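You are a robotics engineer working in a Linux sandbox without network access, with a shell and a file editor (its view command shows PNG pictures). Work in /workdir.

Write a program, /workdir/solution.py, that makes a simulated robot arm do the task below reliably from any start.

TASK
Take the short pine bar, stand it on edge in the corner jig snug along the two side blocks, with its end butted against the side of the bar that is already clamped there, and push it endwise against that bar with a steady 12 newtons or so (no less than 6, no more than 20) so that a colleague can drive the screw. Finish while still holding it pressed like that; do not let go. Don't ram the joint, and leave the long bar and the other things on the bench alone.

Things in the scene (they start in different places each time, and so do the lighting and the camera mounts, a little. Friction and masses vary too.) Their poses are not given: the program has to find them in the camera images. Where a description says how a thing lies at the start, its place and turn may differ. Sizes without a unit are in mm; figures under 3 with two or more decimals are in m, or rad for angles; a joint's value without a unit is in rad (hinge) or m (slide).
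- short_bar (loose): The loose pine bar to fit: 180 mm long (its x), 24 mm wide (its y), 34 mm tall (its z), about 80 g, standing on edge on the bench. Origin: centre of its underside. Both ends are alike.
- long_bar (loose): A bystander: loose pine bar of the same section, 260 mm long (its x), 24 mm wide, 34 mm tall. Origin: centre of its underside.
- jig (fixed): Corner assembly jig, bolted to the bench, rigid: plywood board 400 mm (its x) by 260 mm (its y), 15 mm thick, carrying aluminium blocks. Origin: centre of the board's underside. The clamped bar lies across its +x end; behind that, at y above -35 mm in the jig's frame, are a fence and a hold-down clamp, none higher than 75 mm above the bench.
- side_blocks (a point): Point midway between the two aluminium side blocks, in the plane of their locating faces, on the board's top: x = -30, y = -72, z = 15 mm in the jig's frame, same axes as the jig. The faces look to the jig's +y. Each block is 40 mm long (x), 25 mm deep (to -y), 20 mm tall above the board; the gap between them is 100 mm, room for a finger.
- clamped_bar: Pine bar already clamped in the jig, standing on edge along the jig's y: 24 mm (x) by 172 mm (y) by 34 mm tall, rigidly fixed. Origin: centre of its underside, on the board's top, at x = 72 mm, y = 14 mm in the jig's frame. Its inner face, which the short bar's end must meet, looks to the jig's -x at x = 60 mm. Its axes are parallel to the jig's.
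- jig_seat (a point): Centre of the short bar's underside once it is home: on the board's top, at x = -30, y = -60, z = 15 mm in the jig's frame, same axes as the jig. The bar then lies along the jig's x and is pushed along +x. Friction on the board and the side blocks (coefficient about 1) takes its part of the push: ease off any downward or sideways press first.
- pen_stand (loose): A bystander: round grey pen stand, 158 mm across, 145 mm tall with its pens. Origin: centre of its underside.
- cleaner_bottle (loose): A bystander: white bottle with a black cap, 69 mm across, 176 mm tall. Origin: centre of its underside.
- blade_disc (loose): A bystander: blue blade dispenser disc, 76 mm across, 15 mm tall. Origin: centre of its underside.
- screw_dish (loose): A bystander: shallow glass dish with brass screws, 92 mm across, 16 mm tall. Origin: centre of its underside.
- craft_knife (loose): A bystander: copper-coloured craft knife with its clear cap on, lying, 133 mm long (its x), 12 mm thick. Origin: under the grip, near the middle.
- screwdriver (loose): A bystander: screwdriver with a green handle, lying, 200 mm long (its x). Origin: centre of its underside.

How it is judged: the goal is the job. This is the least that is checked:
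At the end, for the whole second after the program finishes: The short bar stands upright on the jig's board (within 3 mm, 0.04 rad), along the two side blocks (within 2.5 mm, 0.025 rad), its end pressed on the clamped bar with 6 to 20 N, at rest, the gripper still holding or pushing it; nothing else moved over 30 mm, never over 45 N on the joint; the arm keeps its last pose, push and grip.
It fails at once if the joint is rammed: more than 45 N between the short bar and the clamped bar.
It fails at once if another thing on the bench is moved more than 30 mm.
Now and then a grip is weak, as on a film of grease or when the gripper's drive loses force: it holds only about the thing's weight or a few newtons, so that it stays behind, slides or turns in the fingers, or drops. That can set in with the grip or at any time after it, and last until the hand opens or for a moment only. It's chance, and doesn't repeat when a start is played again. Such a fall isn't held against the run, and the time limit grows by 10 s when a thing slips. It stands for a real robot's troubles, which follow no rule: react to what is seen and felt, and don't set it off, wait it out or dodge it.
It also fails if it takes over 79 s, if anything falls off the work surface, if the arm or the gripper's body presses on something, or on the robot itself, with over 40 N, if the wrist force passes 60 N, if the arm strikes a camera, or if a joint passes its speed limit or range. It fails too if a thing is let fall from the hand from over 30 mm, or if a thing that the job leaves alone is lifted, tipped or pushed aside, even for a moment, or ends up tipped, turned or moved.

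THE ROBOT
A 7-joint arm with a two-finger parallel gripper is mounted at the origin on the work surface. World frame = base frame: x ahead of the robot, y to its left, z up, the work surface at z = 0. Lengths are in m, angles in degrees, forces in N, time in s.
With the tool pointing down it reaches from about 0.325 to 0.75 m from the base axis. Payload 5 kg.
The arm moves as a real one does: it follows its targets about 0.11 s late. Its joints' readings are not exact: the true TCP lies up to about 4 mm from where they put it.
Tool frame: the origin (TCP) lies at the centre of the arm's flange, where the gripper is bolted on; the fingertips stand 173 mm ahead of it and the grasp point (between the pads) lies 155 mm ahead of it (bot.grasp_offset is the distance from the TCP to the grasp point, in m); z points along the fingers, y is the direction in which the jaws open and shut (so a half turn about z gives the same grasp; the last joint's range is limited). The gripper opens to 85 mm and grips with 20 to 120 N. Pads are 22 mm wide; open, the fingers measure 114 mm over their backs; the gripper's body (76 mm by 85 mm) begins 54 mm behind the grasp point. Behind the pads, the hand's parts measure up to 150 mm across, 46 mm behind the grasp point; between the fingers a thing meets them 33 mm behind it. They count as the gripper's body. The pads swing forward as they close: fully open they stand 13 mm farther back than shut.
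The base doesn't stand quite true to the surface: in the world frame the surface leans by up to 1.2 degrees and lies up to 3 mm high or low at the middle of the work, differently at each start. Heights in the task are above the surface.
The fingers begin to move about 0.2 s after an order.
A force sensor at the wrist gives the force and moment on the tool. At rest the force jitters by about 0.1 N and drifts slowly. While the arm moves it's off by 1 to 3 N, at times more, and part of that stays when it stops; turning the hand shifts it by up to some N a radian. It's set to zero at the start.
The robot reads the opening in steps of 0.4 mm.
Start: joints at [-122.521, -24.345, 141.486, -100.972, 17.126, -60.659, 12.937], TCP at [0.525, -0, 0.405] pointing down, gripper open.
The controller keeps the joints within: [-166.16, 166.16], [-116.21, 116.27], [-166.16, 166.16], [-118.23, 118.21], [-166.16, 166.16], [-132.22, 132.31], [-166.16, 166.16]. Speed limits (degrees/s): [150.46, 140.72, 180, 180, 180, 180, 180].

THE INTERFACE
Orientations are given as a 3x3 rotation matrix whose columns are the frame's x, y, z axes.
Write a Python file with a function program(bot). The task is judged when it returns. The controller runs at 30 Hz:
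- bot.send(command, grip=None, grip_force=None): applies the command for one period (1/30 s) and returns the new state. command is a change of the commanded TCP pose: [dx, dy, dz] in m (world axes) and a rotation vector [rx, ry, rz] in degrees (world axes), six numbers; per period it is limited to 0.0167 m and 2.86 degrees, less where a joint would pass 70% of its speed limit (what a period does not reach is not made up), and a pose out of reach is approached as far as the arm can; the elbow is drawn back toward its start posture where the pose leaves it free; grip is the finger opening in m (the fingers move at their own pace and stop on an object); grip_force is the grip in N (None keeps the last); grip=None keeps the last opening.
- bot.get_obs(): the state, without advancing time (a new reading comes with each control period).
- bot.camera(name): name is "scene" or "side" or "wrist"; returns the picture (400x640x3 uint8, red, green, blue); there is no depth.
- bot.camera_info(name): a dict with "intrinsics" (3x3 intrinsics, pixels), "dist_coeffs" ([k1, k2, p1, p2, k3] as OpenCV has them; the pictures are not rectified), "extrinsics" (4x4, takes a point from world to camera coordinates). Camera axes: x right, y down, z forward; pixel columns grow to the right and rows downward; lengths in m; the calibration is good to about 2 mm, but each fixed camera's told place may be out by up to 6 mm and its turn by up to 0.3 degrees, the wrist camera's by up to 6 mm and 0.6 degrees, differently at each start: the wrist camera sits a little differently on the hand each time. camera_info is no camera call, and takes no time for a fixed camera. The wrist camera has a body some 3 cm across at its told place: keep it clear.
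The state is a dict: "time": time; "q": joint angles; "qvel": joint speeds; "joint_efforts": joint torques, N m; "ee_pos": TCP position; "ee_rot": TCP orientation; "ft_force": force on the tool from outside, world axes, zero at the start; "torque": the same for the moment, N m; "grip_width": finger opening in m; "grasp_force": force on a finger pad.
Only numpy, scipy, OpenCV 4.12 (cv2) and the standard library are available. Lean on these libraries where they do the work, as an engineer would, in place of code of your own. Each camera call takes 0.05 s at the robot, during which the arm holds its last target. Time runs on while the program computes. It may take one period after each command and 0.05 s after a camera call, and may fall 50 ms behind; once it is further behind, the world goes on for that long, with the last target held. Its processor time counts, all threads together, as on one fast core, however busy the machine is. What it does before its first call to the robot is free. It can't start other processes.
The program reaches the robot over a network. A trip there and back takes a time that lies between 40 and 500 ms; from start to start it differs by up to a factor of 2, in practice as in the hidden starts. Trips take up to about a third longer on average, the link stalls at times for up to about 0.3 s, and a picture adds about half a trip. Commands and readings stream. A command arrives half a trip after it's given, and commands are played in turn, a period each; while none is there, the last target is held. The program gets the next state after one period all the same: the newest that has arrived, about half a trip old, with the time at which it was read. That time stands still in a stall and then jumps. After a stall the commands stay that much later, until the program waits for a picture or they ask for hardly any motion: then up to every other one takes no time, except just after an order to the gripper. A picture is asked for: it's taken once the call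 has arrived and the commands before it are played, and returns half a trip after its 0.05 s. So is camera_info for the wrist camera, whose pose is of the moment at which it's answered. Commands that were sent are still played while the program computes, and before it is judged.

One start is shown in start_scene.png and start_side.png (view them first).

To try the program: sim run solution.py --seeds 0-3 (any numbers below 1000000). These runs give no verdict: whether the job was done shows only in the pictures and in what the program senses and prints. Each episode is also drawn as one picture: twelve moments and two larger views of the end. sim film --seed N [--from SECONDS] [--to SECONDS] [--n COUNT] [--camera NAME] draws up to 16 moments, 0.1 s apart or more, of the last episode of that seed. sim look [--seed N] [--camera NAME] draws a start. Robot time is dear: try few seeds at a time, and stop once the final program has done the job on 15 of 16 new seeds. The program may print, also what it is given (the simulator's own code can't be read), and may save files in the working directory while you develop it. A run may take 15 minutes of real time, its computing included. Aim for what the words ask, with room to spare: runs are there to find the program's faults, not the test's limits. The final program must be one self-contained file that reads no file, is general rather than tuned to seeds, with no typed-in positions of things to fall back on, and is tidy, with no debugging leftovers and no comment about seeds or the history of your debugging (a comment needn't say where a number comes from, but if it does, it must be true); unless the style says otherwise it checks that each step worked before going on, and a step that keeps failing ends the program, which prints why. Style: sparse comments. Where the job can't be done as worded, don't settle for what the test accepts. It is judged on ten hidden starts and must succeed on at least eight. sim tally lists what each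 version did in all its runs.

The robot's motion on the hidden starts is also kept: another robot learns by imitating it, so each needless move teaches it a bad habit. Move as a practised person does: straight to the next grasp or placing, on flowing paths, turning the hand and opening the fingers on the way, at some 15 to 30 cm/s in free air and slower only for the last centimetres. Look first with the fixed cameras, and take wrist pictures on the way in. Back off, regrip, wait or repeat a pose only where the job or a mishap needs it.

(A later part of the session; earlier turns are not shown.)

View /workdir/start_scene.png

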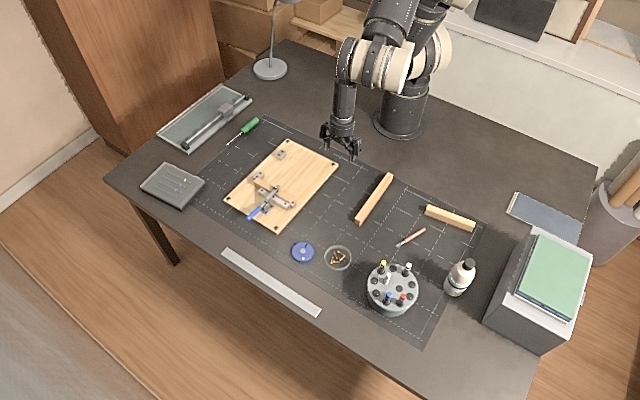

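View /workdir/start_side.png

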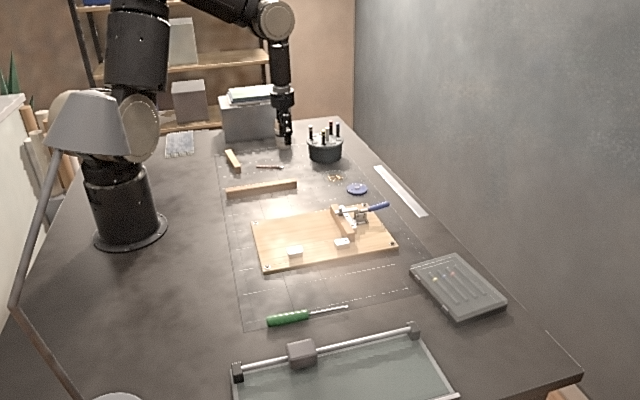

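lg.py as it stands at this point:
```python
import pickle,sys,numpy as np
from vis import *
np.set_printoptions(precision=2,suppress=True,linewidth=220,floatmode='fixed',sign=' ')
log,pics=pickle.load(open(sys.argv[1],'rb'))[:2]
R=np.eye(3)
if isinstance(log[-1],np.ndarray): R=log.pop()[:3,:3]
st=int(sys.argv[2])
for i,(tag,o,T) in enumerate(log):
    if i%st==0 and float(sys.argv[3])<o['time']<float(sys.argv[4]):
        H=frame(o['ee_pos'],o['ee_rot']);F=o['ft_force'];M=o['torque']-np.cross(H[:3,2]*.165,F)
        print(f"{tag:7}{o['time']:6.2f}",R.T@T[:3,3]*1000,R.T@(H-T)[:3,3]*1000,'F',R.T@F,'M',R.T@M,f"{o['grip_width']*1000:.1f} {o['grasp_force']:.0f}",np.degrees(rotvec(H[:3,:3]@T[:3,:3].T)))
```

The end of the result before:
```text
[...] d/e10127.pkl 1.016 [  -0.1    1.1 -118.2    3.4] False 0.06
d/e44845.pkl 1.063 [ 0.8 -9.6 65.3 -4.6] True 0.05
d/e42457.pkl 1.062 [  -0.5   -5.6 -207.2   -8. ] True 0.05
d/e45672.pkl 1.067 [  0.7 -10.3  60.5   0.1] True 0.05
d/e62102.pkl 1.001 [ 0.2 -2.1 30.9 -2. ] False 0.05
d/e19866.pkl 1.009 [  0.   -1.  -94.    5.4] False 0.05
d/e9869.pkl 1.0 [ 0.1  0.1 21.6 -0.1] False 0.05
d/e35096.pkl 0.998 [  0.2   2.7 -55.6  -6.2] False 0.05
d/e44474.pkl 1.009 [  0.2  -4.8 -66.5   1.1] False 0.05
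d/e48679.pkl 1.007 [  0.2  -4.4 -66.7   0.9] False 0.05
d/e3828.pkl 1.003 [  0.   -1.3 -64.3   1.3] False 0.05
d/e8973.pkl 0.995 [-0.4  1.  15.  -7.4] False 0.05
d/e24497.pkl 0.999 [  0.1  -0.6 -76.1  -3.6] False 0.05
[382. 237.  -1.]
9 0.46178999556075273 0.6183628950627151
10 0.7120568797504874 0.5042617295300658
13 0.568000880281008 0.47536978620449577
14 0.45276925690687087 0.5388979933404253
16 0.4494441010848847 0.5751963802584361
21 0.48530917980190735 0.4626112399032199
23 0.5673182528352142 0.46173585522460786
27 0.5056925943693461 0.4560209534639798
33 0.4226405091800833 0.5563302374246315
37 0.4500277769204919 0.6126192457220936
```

```bash
cd /workdir; cat vis.py arm.py dev.py > e1.py; sim run e1.py --seeds 19,125,131,135
```

```text
seed 19: ran (21.35 s, 0.81 s of it while the program computed)
  peaks (forces smoothed over 0.04 s; joint_speed as a share of its limit): {'wrist_N': 23.43, 'joint_speed': 0.23}
  printed:
    log 4154
    touch 12.9 [-3.    2.2   1.75 -3.    2.2   1.69] [-0.97 -0.39  3.4 ] [ 0.02 -0.03 -0.  ]
    touch 14.8 [-3.    0.75  1.75 -3.    0.42  1.69] [-0.21  6.88 -0.51] [0.16 0.01 0.  ]
    press 18.6 [2.72 0.32 1.81 2.72 0.   1.75] [-12.63   1.83   2.46] [-0.01 -0.27  0.17]
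    The bar is seated and held against the clamped bar with 12.6 N.
    after [-12.55   1.92   1.36] [-12.8    1.78   1.19] [-12.39   2.19   1.64]
    qmax [160.  59. 164. 116.  37.  61.  35.] {'find_short_bar': 3, 'grasp': 2, 'close': 32, 'carry': 29, 'lower': 2, 'seat_bar': 1, 'touch': 8, 'press': 13, 'after': 13}
seed 125: ran (22.22 s, 0.92 s of it while the program computed)
  peaks (forces smoothed over 0.04 s; joint_speed as a share of its limit): {'wrist_N': 13.53, 'joint_speed': 0.22}
  printed:
    log 47745
    touch 14.0 [-3.    2.2  -0.27 -3.    2.2  -0.19] [-1.39 -0.3   3.75] [-0.03  0.17  0.04]
    touch 15.8 [-3.    0.33 -0.25 -3.    0.19 -0.16] [-1.47  9.13 -1.75] [ 0.16 -0.13  0.2 ]
    press 19.6 [ 2.55  0.2  -0.11  2.55  0.06 -0.03] [-11.92   0.93   2.64] [-0.02 -0.13  0.1 ]
    The bar is seated and held against the clamped bar with 11.9 N.
    after [-11.64   0.59   1.44] [-11.84   0.51   1.2 ] [-11.43   0.83   1.54]
    qmax [148.  48. 162. 114.  39.  61.  13.] {'find_short_bar': 3, 'grasp': 3, 'close': 13, 'carry': 3, 'lower': 2, 'seat_bar': 1, 'touch': 14, 'press': 12, 'after': 12}
seed 131: ran (19.17 s, 0.92 s of it while the program computed)
  peaks (forces smoothed over 0.04 s; joint_speed as a share of its limit): {'wrist_N': 23.43, 'joint_speed': 0.22}
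  printed:
    log 3649
    touch 11.6 [-3.    2.2   2.26 -3.    2.2   2.02] [-0.73  0.24  3.01] [ 0.05 -0.07  0.  ]
    touch 13.8 [-3.    0.58  2.26 -3.    0.22  2.02] [0.33 4.47 0.02] [ 0.17 -0.01 -0.04]
    press 16.4 [ 1.96  0.23  2.21  1.96 -0.14  1.97] [-11.48   1.23   1.48] [ 0.   -0.27  0.13]
    The bar is seated and held against the clamped bar with 11.5 N.
    after [-11.35   1.28   0.49] [-11.65   0.85   0.49] [-11.22   1.35   0.82]
    qmax [162.  55. 164. 115.  38.  61.  38.] {'find_short_bar': 2, 'grasp': 2, 'close': 28, 'carry': 29, 'lower': 1, 'seat_bar': 1, 'touch': 6, 'press': 12, 'after': 12}
seed 135: ran (34.95 s, 0.8 s of it while the program computed)
  peaks (forces smoothed over 0.04 s; joint_speed as a share of its limit): {'wrist_N': 21.83, 'joint_speed': 0.26}
  printed:
    log 36155
    touch 13.5 [-3.    2.2   0.57 -3.    2.2  -2.23] [-0.17  0.04 -0.05] [-0.01 -0.02 -0.  ]
    touch 15.5 [-3.   -0.05  0.57 -3.   -0.15 -2.23] [0.7  7.35 0.79] [-0.05  0.06  0.13]
    EXC Slipped press 19.825
    press 19.8 [10.   -0.08  0.58 10.   -0.18 -2.22] [-2.41  2.41  0.36] [-0.   -0.03  0.16]
    The bar has moved in the fingers; taking it afresh.
    touch 25.1 [ 0.    0.5   1.39  0.    0.5  -0.7 ] [-1.11  0.22  2.23] [-0.    0.1  -0.03]
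    touch 27.7 [ 0.    0.08  1.48  0.   -0.56 -0.6 ] [0.89 3.2  0.96] [-0.02  0.03 -0.27]
    press 32.3 [ 2.42  0.18  1.69  2.42 -0.46 -0.39] [-12.47   0.89   2.64] [0.02 0.03 0.04]
    The bar is seated and held against the clamped bar with 12.5 N.
    after [-17.88   0.46   0.47] [-18.11   0.26   0.29] [-17.83   0.74   0.68]
    qmax [162.  55. 163. 114.  30.  61.  38.] {'find_short_bar': 2, 'grasp': 2, 'close': 30, 'carry': 28, 'lower': 2, 'seat_bar': 7, 'touch': 10, 'press': 18, 'open': 3, 'regrip': 16, 'after': 18}
seed 19 drawn, picture: /workdir/pics/film_56_19.png
seed 125 drawn, picture: /workdir/pics/film_56_125.png
seed 131 drawn, picture: /workdir/pics/film_56_131.png
seed 135 drawn, picture: /workdir/pics/film_56_135.png
4 run
```

```bash
cd /workdir; python lg.py d/e36155.pkl 2 28.0 33 | cut -c1-125; python lg.py d/e36155.pkl 6 11 20 | cut -c1-125
```

View /workdir/pics/film_56_135.png

```text
press   28.02 [ 448.52 -390.56  203.32] [-0.88 -0.18 -0.19] F [-9.97  2.28 -1.96] M [ 0.08  0.26 -0.06] 23.8 24 [-0.01  0.02 
press   28.09 [ 448.72 -390.54  203.32] [-1.10 -0.22 -0.18] F [-9.32  2.36 -1.89] M [ 0.08  0.28 -0.03] 23.8 24 [-0.01  0.02 
press   28.16 [ 448.92 -390.53  203.32] [-1.29 -0.22 -0.18] F [-8.29  1.42 -2.06] M [ 0.06  0.26 -0.01] 23.8 24 [-0.01  0.03 
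press   28.23 [ 449.12 -390.52  203.32] [-1.46 -0.24 -0.13] F [-9.27  1.16 -1.93] M [ 0.04  0.28  0.00] 23.8 24 [-0.01  0.03 
press   28.29 [ 449.26 -390.52  203.31] [-1.55 -0.26 -0.05] F [-10.64   0.78  -2.24] M [ 0.08  0.35  0.02] 23.8 24 [-0.00  0.
press   28.36 [ 449.33 -390.52  203.29] [-1.56 -0.27 -0.02] F [-12.14   0.67  -1.79] M [ 0.06  0.34  0.03] 23.8 24 [ 0.00  0.
press   28.43 [ 449.38 -390.51  203.26] [-1.57 -0.29 -0.01] F [-13.09   0.76  -0.89] M [ 0.04  0.33  0.04] 23.8 24 [ 0.00  0.
press   28.49 [ 449.43 -390.51  203.26] [-1.58 -0.30 -0.07] F [-13.63   0.99  -0.13] M [ 0.06  0.29  0.05] 23.8 24 [ 0.00  0.
press   28.56 [ 449.47 -390.51  203.27] [-1.59 -0.30 -0.13] F [-14.24   0.94   0.42] M [ 0.05  0.23  0.06] 23.8 24 [-0.00  0.
press   28.60 [ 449.50 -390.50  203.27] [-1.64 -0.32 -0.16] F [-14.30   0.91   0.44] M [ 0.07  0.26  0.06] 23.8 24 [-0.00  0.
press   28.67 [ 449.54 -390.50  203.28] [-1.65 -0.32 -0.16] F [-14.80   1.04   0.82] M [ 0.04  0.23  0.07] 23.8 24 [-0.00  0.
press   28.74 [ 449.57 -390.50  203.28] [-1.66 -0.33 -0.15] F [-14.92   0.90   0.56] M [ 0.06  0.27  0.07] 23.8 24 [ 0.00  0.
press   28.81 [ 449.59 -390.49  203.29] [-1.70 -0.33 -0.15] F [-15.24   0.85   0.61] M [ 0.06  0.26  0.07] 23.8 24 [ 0.00  0.
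press   28.89 [ 449.62 -390.49  203.29] [-1.70 -0.33 -0.14] F [-15.33   0.87   0.63] M [ 0.07  0.28  0.07] 23.8 24 [ 0.00  0.
press   28.96 [ 449.64 -390.49  203.29] [-1.71 -0.35 -0.15] F [-15.66   0.86   0.69] M [ 0.06  0.25  0.07] 23.8 24 [ 0.00  0.
press   29.02 [ 449.66 -390.48  203.30] [-1.73 -0.35 -0.16] F [-15.44   0.96   0.85] M [ 0.05  0.30  0.07] 23.8 24 [ 0.00  0.
press   29.09 [ 449.68 -390.48  203.31] [-1.75 -0.35 -0.15] F [-15.76   0.95   0.67] M [ 0.06  0.27  0.07] 23.8 24 [ 0.00  0.
press   29.16 [ 449.70 -390.48  203.31] [-1.76 -0.36 -0.16] F [-16.02   0.97   0.90] M [ 0.05  0.25  0.07] 23.8 24 [ 0.00  0.
press   29.23 [ 449.72 -390.47  203.32] [-1.76 -0.35 -0.16] F [-16.02   1.00   0.83] M [ 0.05  0.26  0.08] 23.8 24 [ 0.00  0.
press   29.28 [ 449.74 -390.47  203.32] [-1.80 -0.38 -0.17] F [-16.39   0.92   1.02] M [ 0.07  0.22  0.08] 23.8 24 [ 0.00  0.
press   29.35 [ 449.76 -390.47  203.33] [-1.81 -0.37 -0.18] F [-16.29   0.85   0.92] M [ 0.08  0.25  0.08] 23.8 24 [ 0.00  0.
press   29.43 [ 449.77 -390.46  203.33] [-1.80 -0.36 -0.18] F [-16.34   0.94   0.86] M [ 0.07  0.25  0.08] 23.8 24 [ 0.01  0.
press   29.49 [ 449.79 -390.46  203.34] [-1.82 -0.38 -0.18] F [-16.48   0.92   0.80] M [ 0.07  0.24  0.08] 23.8 24 [ 0.01  0.
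press   29.52 [ 449.80 -390.46  203.34] [-1.85 -0.38 -0.19] F [-16.50   0.96   0.88] M [ 0.06  0.24  0.08] 23.8 24 [ 0.00  0.
press   29.52 [ 449.81 -390.46  203.34] [-1.85 -0.38 -0.19] F [-16.50   0.96   0.88] M [ 0.06  0.24  0.08] 23.8 24 [ 0.00  0.
press   29.52 [ 449.81 -390.46  203.34] [-1.85 -0.38 -0.19] F [-16.50   0.96   0.88] M [ 0.06  0.24  0.08] 23.8 24 [ 0.00  0.
press   29.75 [ 449.81 -390.46  203.34] [-1.85 -0.39 -0.18] F [-16.60   0.91   0.94] M [ 0.08  0.25  0.08] 23.8 24 [ 0.01  0.
press   29.82 [ 449.82 -390.45  203.35] [-1.84 -0.38 -0.18] F [-16.57   0.86   0.99] M [ 0.08  0.26  0.09] 23.8 24 [ 0.01  0.
press   29.88 [ 449.83 -390.45  203.36] [-1.85 -0.39 -0.19] F [-16.43   0.80   0.97] M [ 0.09  0.28  0.08] 23.8 24 [ 0.00  0.
press   29.96 [ 449.85 -390.45  203.36] [-1.88 -0.40 -0.19] F [-16.54   0.73   0.85] M [ 0.11  0.26  0.08] 23.8 24 [ 0.01  0.
press   30.02 [ 449.86 -390.44  203.37] [-1.87 -0.40 -0.20] F [-16.50   0.86   0.86] M [ 0.08  0.27  0.08] 23.8 24 [ 0.00  0.
press   30.09 [ 449.87 -390.44  203.37] [-1.90 -0.42 -0.19] F [-16.85   0.81   0.92] M [ 0.11  0.25  0.08] 23.8 24 [ 0.00  0.
press   30.16 [ 449.88 -390.44  203.38] [-1.88 -0.40 -0.18] F [-17.09   0.52   0.94] M [ 0.07  0.28  0.06] 23.8 24 [ 0.01  0.
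press   30.22 [ 449.89 -390.44  203.38] [-1.90 -0.42 -0.19] F [-16.80   0.99   0.88] M [ 0.06  0.29  0.08] 23.8 24 [ 0.01  0.
press   30.29 [ 449.90 -390.43  203.39] [-1.91 -0.41 -0.19] F [-16.75   1.02   0.80] M [ 0.07  0.31  0.08] 23.8 24 [ 0.01  0.
press   30.36 [ 449.91 -390.43  203.39] [-1.92 -0.42 -0.19] F [-16.89   0.99   0.74] M [ 0.05  0.30  0.07] 23.8 24 [ 0.01  0.
press   30.43 [ 449.92 -390.42  203.40] [-1.91 -0.41 -0.18] F [-17.16   0.89   0.76] M [ 0.06  0.27  0.07] 23.8 24 [ 0.01  0.
press   30.48 [ 449.93 -390.42  203.40] [-1.93 -0.42 -0.19] F [-16.92   0.73   0.54] M [ 0.07  0.32  0.06] 23.8 24 [ 0.01  0.
press   30.55 [ 449.94 -390.42  203.41] [-1.92 -0.42 -0.19] F [-17.02   0.78   0.78] M [ 0.06  0.30  0.07] 23.8 24 [ 0.01  0.
press   30.62 [ 449.95 -390.42  203.41] [-1.94 -0.42 -0.22] F [-16.91   0.67   0.86] M [ 0.07  0.32  0.06] 23.8 24 [ 0.01  0.
press   30.68 [ 449.96 -390.42  203.42] [-1.95 -0.43 -0.23] F [-16.93   0.78   0.85] M [ 0.05  0.32  0.06] 23.8 24 [ 0.01  0.
press   30.74 [ 449.96 -390.41  203.42] [-1.96 -0.42 -0.24] F [-17.17   0.65   0.90] M [ 0.06  0.29  0.06] 23.8 24 [ 0.01  0.
press   30.80 [ 449.97 -390.41  203.43] [-1.97 -0.45 -0.23] F [-16.93   1.10   0.82] M [ 0.05  0.32  0.09] 23.8 24 [ 0.01  0.
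press   30.89 [ 449.98 -390.41  203.43] [-1.96 -0.43 -0.21] F [-17.41   0.77   0.88] M [ 0.03  0.32  0.06] 23.8 24 [ 0.01  0.
press   30.96 [ 449.99 -390.41  203.44] [-1.95 -0.42 -0.21] F [-17.54   0.37   0.71] M [ 0.07  0.31  0.05] 23.8 24 [ 0.00  0.
press   31.02 [ 449.99 -390.41  203.45] [-1.96 -0.41 -0.21] F [-17.57   0.56   0.67] M [ 0.04  0.30  0.05] 23.8 24 [ 0.00  0.
press   31.08 [ 449.99 -390.41  203.45] [-1.96 -0.41 -0.21] F [-17.36   0.35   0.73] M [ 0.07  0.33  0.04] 23.8 24 [ 0.00  0.
press   31.14 [ 450.00 -390.42  203.46] [-1.97 -0.41 -0.21] F [-17.50   0.51   0.61] M [ 0.05  0.29  0.04] 23.8 24 [ 0.00  0.
press   31.23 [ 450.00 -390.42  203.46] [-1.96 -0.41 -0.21] F [-17.20   0.36   0.59] M [ 0.07  0.31  0.05] 23.8 24 [ 0.00  0.
press   31.28 [ 450.01 -390.42  203.47] [-1.98 -0.40 -0.23] F [-17.60   0.42   0.68] M [ 0.06  0.33  0.04] 23.8 24 [ 0.01  0.
press   31.36 [ 450.01 -390.42  203.47] [-1.95 -0.40 -0.21] F [-17.68   0.51   0.73] M [ 0.05  0.33  0.05] 23.8 24 [ 0.01  0.
press   31.43 [ 450.02 -390.42  203.48] [-1.97 -0.39 -0.22] F [-17.40   0.53   0.59] M [ 0.05  0.38  0.05] 23.8 24 [ 0.01  0.
press   31.48 [ 450.02 -390.42  203.48] [-1.97 -0.39 -0.22] F [-17.71   0.54   0.54] M [ 0.04  0.33  0.04] 23.8 24 [ 0.01  0.
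press   31.56 [ 450.03 -390.42  203.48] [-1.97 -0.40 -0.22] F [-17.64   0.45   0.54] M [ 0.06  0.34  0.05] 23.8 24 [ 0.01  0.
press   31.61 [ 450.03 -390.43  203.49] [-1.99 -0.40 -0.23] F [-17.57   0.44   0.67] M [ 0.06  0.35  0.04] 23.8 24 [ 0.01  0.
press   31.69 [ 450.03 -390.43  203.49] [-1.97 -0.39 -0.21] F [-17.53   0.55   0.63] M [ 0.05  0.36  0.05] 23.8 24 [ 0.01  0.
press   31.75 [ 450.03 -390.43  203.50] [-1.99 -0.41 -0.23] F [-17.68   0.34   0.48] M [ 0.07  0.34  0.05] 23.8 24 [ 0.01  0.
press   31.82 [ 450.04 -390.44  203.50] [-1.97 -0.38 -0.22] F [-17.71   0.49   0.46] M [ 0.05  0.34  0.04] 23.8 24 [ 0.01  0.
press   31.89 [ 450.04 -390.44  203.51] [-1.98 -0.38 -0.23] F [-17.57   0.53   0.56] M [ 0.05  0.37  0.05] 23.8 24 [ 0.01  0.
press   31.96 [ 450.04 -390.44  203.51] [-1.98 -0.38 -0.23] F [-17.77   0.32   0.53] M [ 0.08  0.34  0.04] 23.8 24 [ 0.01  0.
press   32.01 [ 450.04 -390.46  203.52] [-1.98 -0.37 -0.23] F [-17.59   0.40   0.44] M [ 0.06  0.38  0.04] 23.8 24 [ 0.01  0.
press   32.09 [ 450.04 -390.48  203.52] [-1.98 -0.34 -0.23] F [-17.68   0.40   0.32] M [ 0.07  0.36  0.05] 23.8 24 [ 0.01  0.
press   32.15 [ 450.05 -390.49  203.53] [-2.00 -0.34 -0.23] F [-17.68   0.40   0.45] M [ 0.06  0.38  0.05] 23.8 24 [ 0.01  0.
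press   32.22 [ 450.05 -390.50  203.53] [-1.97 -0.32 -0.23] F [-17.80   0.38   0.40] M [ 0.06  0.38  0.05] 23.8 24 [ 0.01  0.
press   32.27 [ 450.05 -390.50  203.53] [-1.98 -0.32 -0.24] F [-17.89   0.53   0.37] M [ 0.04  0.37  0.05] 23.8 24 [ 0.01  0.
after   32.36 [ 450.05 -390.50  203.53] [-1.96 -0.34 -0.23] F [-18.11   0.61   0.54] M [ 0.04  0.34  0.04] 23.8 24 [ 0.01  0.
after   32.42 [ 450.05 -390.50  203.53] [-1.97 -0.33 -0.25] F [-17.85   0.62   0.59] M [ 0.04  0.38  0.05] 23.8 24 [ 0.01  0.
after   32.48 [ 450.05 -390.50  203.53] [-1.98 -0.34 -0.26] F [-18.09   0.48   0.67] M [ 0.06  0.34  0.06] 23.8 24 [ 0.01  0.
after   32.56 [ 450.05 -390.50  203.53] [-1.97 -0.33 -0.24] F [-18.08   0.54   0.51] M [ 0.05  0.34  0.05] 23.8 24 [ 0.01  0.
after   32.62 [ 450.05 -390.50  203.53] [-1.98 -0.34 -0.25] F [-17.95   0.54   0.62] M [ 0.06  0.36  0.06] 23.8 24 [ 0.01  0.
after   32.68 [ 450.05 -390.50  203.53] [-1.96 -0.33 -0.24] F [-17.97   0.54   0.60] M [ 0.05  0.35  0.06] 23.8 24 [ 0.01  0.
after   32.75 [ 450.05 -390.50  203.53] [-1.96 -0.32 -0.25] F [-18.07   0.47   0.49] M [ 0.06  0.34  0.05] 23.8 24 [ 0.01  0.
after   32.83 [ 450.05 -390.50  203.53] [-1.98 -0.33 -0.25] F [-18.02   0.42   0.48] M [ 0.07  0.34  0.06] 23.8 24 [ 0.01  0.
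after   32.89 [ 450.05 -390.50  203.53] [-1.95 -0.33 -0.24] F [-17.89   0.34   0.58] M [ 0.09  0.37  0.06] 23.8 24 [ 0.01  0.
after   32.94 [ 450.05 -390.50  203.53] [-1.98 -0.33 -0.25] F [-18.02   0.33   0.63] M [ 0.09  0.35  0.06] 23.8 24 [ 0.01  0.
touch   11.15 [ 454.38 -388.18  203.41] [ 0.18 -0.06 -0.06] F [-0.75  0.58  2.50] M [ 0.02 -0.12 -0.01] 23.8 23 [-0.01  0.02 
touch   11.36 [ 454.06 -388.18  203.28] [ 0.58 -0.10 -0.10] F [-1.21 -0.26  1.96] M [ 0.08 -0.10 -0.01] 23.8 23 [-0.04  0.09 
touch   11.56 [ 453.73 -388.18  203.15] [ 0.64 -0.13 -0.06] F [-0.08 -0.16  0.49] M [-0.01 -0.10  0.00] 23.8 23 [-0.05  0.07 
touch   11.76 [ 453.41 -388.18  203.02] [ 0.45 -0.08  0.16] F [-0.33 -0.18 -0.59] M [ 0.05 -0.09 -0.00] 23.8 23 [-0.03  0.09 
touch   11.96 [ 453.09 -388.18  202.89] [ 0.45 -0.07  0.19] F [-0.12  0.41  1.73] M [ 0.01 -0.08 -0.00] 23.8 23 [-0.04  0.10 
touch   12.15 [ 452.76 -388.18  202.76] [ 0.48 -0.06  0.25] F [-0.00  0.19  2.15] M [ 0.03 -0.12 -0.00] 23.8 23 [-0.04  0.10 
touch   12.36 [ 452.44 -388.18  202.63] [ 0.43 -0.07  0.21] F [ 0.49  0.43  2.37] M [-0.01 -0.09  0.01] 23.8 24 [-0.04  0.09 
touch   12.56 [ 452.12 -388.18  202.49] [ 0.40 -0.05  0.18] F [ 0.65  0.68  2.30] M [-0.06 -0.08  0.01] 23.8 24 [-0.04  0.10 
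touch   12.75 [ 451.79 -388.18  202.36] [ 0.39 -0.06  0.20] F [ 0.35  0.45  2.28] M [-0.03 -0.11  0.01] 23.8 23 [-0.04  0.11 
touch   12.96 [ 451.47 -388.18  202.22] [ 0.35 -0.08  0.18] F [ 0.46  0.53  2.44] M [-0.05 -0.06  0.01] 23.8 23 [-0.04  0.11 
touch   13.16 [ 451.15 -388.18  202.09] [ 0.35 -0.07  0.18] F [ 0.30  0.54  2.70] M [-0.05 -0.07  0.01] 23.8 23 [-0.04  0.11 
touch   13.36 [ 451.18 -388.18  202.52] [-0.01 -0.07 -0.39] F [ 0.31  0.55  2.35] M [-0.05 -0.07  0.01] 23.8 23 [-0.00 -0.00 
touch   13.47 [ 451.47 -388.31  202.64] [-0.47  0.09 -0.43] F [-0.56  0.10 -0.80] M [-0.01 -0.13 -0.00] 23.8 23 [ 0.03 -0.10 
touch   13.72 [ 451.47 -388.64  202.64] [-0.25  0.62 -0.07] F [-0.54 -0.10 -1.08] M [ 0.03 -0.13  0.00] 23.8 23 [ 0.08 -0.04 
touch   13.95 [ 451.47 -389.04  202.64] [ 0.08  0.58  0.01] F [-0.45 -0.22 -1.02] M [ 0.05 -0.11  0.00] 23.8 23 [ 0.03 -0.02 
touch   14.16 [ 451.47 -389.44  202.64] [ 0.20  0.62 -0.05] F [-0.35 -0.43 -1.28] M [ 0.08 -0.09  0.00] 23.8 23 [ 0.00 -0.00 
touch   14.30 [ 451.47 -389.84  202.64] [ 0.07  0.52  0.02] F [-0.31 -0.43 -1.02] M [ 0.08 -0.09  0.00] 23.8 23 [ 0.00 -0.01 
touch   14.56 [ 451.47 -390.24  202.64] [ 0.01  0.31  0.04] F [-0.37 -0.10 -0.98] M [ 0.02 -0.11 -0.00] 23.8 23 [-0.00 -0.01 
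touch   14.76 [ 451.47 -390.64  202.64] [ 0.02  0.31  0.03] F [-0.22 -0.11 -1.03] M [ 0.03 -0.07 -0.00] 23.8 23 [-0.00 -0.01 
touch   14.94 [ 451.47 -391.04  202.64] [-0.01  0.38  0.02] F [-0.19  1.05 -0.98] M [ 0.03 -0.05  0.09] 23.8 23 [ 0.00  0.00 
touch   15.16 [ 451.47 -390.88  202.64] [ 0.01 -0.06 -0.03] F [ 0.00  5.21 -0.23] M [ 0.08 -0.08  0.17] 23.8 23 [ 0.02  0.02 
touch   15.36 [ 451.47 -390.67  202.64] [ 0.05 -0.33 -0.05] F [ 0.37  7.44  0.05] M [ 0.10 -0.07  0.13] 23.8 23 [ 0.03  0.03 
press   15.56 [ 451.67 -390.42  202.64] [-0.15 -0.57 -0.04] F [ 0.69  7.21  0.05] M [ 0.10 -0.09  0.11] 23.8 23 [ 0.03  0.03 
press   15.76 [ 452.27 -390.31  202.64] [-0.85 -0.68 -0.09] F [ 0.73  5.81 -0.70] M [ 0.10 -0.08  0.15] 23.8 23 [ 0.03  0.04 
press   15.96 [ 452.87 -390.22  202.64] [-1.35 -0.76 -0.06] F [-1.30  5.23 -1.15] M [ 0.09 -0.08  0.20] 23.8 23 [ 0.01  0.04 
press   16.16 [ 453.47 -390.15  202.64] [-0.92 -0.65  0.05] F [-0.98  2.04 -1.24] M [ 0.02 -0.13  0.14] 23.8 23 [-0.02 -0.01 
press   16.35 [ 454.07 -390.15  202.64] [-0.67 -0.36  0.07] F [-0.40  0.32 -1.16] M [-0.03 -0.10  0.02] 23.8 23 [-0.02 -0.02 
press   16.55 [ 454.67 -390.21  202.64] [-0.61 -0.14  0.08] F [-0.43  0.07 -1.07] M [ 0.00 -0.11 -0.00] 23.8 23 [-0.01 -0.02 
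press   16.76 [ 455.27 -390.30  202.64] [-0.56  0.01  0.03] F [-0.39  0.00 -0.84] M [ 0.00 -0.11 -0.00] 23.8 23 [-0.00 -0.01 
press   16.96 [ 455.87 -390.42  202.64] [-0.70  0.14 -0.03] F [-2.86  0.01 -0.59] M [ 0.03 -0.11  0.03] 23.8 23 [ 0.00  0.02 
press   17.15 [ 456.47 -390.53  202.64] [-0.56  0.19 -0.01] F [-2.68 -0.13 -0.65] M [ 0.05 -0.08  0.03] 23.8 23 [-0.00  0.01 
press   17.36 [ 457.07 -390.63  202.64] [-0.42  0.23  0.03] F [-2.83  0.47 -0.73] M [-0.03 -0.11  0.04] 23.8 23 [-0.00 -0.00 
press   17.55 [ 457.67 -390.71  202.64] [-0.37  0.28  0.04] F [-2.62 -0.10 -0.79] M [ 0.04 -0.07  0.02] 23.8 23 [-0.00 -0.01 
press   17.75 [ 458.27 -390.79  202.64] [-0.33  0.31  0.05] F [-2.96  0.12 -0.44] M [ 0.02 -0.11  0.03] 23.8 23 [-0.00 -0.01 
press   17.96 [ 458.87 -390.84  202.64] [-0.45  0.14  0.03] F [-2.95  0.47 -0.03] M [ 0.07 -0.11  0.06] 23.8 23 [ 0.00 -0.00 
press   18.15 [ 459.47 -390.84  202.64] [-0.56  0.02  0.01] F [-3.00  1.27  0.21] M [ 0.06 -0.12  0.11] 23.8 23 [ 0.00 -0.00 
press   18.36 [ 460.07 -390.83  202.64] [-0.56 -0.04  0.01] F [-3.14  1.56 -0.18] M [ 0.07 -0.14  0.13] 23.8 23 [ 0.00 -0.00 
press   18.53 [ 460.67 -390.81  202.64] [-0.65 -0.06  0.02] F [-3.26  1.68 -0.15] M [ 0.10 -0.16  0.14] 23.8 23 [ 0.00 -0.00 
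press   18.76 [ 461.27 -390.79  202.64] [-0.61 -0.12  0.02] F [-3.06  2.46 -0.18] M [ 0.06 -0.13  0.15] 23.8 23 [ 0.00 -0.00 
press   18.95 [ 461.87 -390.75  202.64] [-0.68 -0.17  0.00] F [-3.10  2.72 -0.04] M [ 0.11 -0.14  0.16] 23.8 23 [ 0.00 -0.00 
press   19.15 [ 462.47 -390.71  202.64] [-0.73 -0.22 -0.00] F [-2.97  3.63 -0.24] M [ 0.05 -0.11  0.17] 23.8 23 [ 0.00 -0.00 
press   19.36 [ 463.07 -390.65  202.64] [-0.76 -0.31  0.00] F [-3.00  4.13 -0.14] M [ 0.08 -0.12  0.18] 23.8 23 [ 0.01 -0.00 
press   19.54 [ 463.67 -390.58  202.64] [-0.86 -0.38  0.01] F [-3.09  4.74 -0.21] M [ 0.05 -0.13  0.19] 23.8 23 [ 0.00 -0.00 
press   19.75 [ 464.27 -390.51  202.64] [-0.75 -0.39  0.04] F [-2.93  2.79 -0.13] M [ 0.09 -0.12  0.15] 23.8 23 [-0.01 -0.01 
open    19.96 [ 464.47 -390.50  202.64] [-0.22 -0.30  0.09] F [-2.88  0.93 -0.30] M [ 0.06 -0.10  0.13] 23.8 23 [-0.02 -0.02
```

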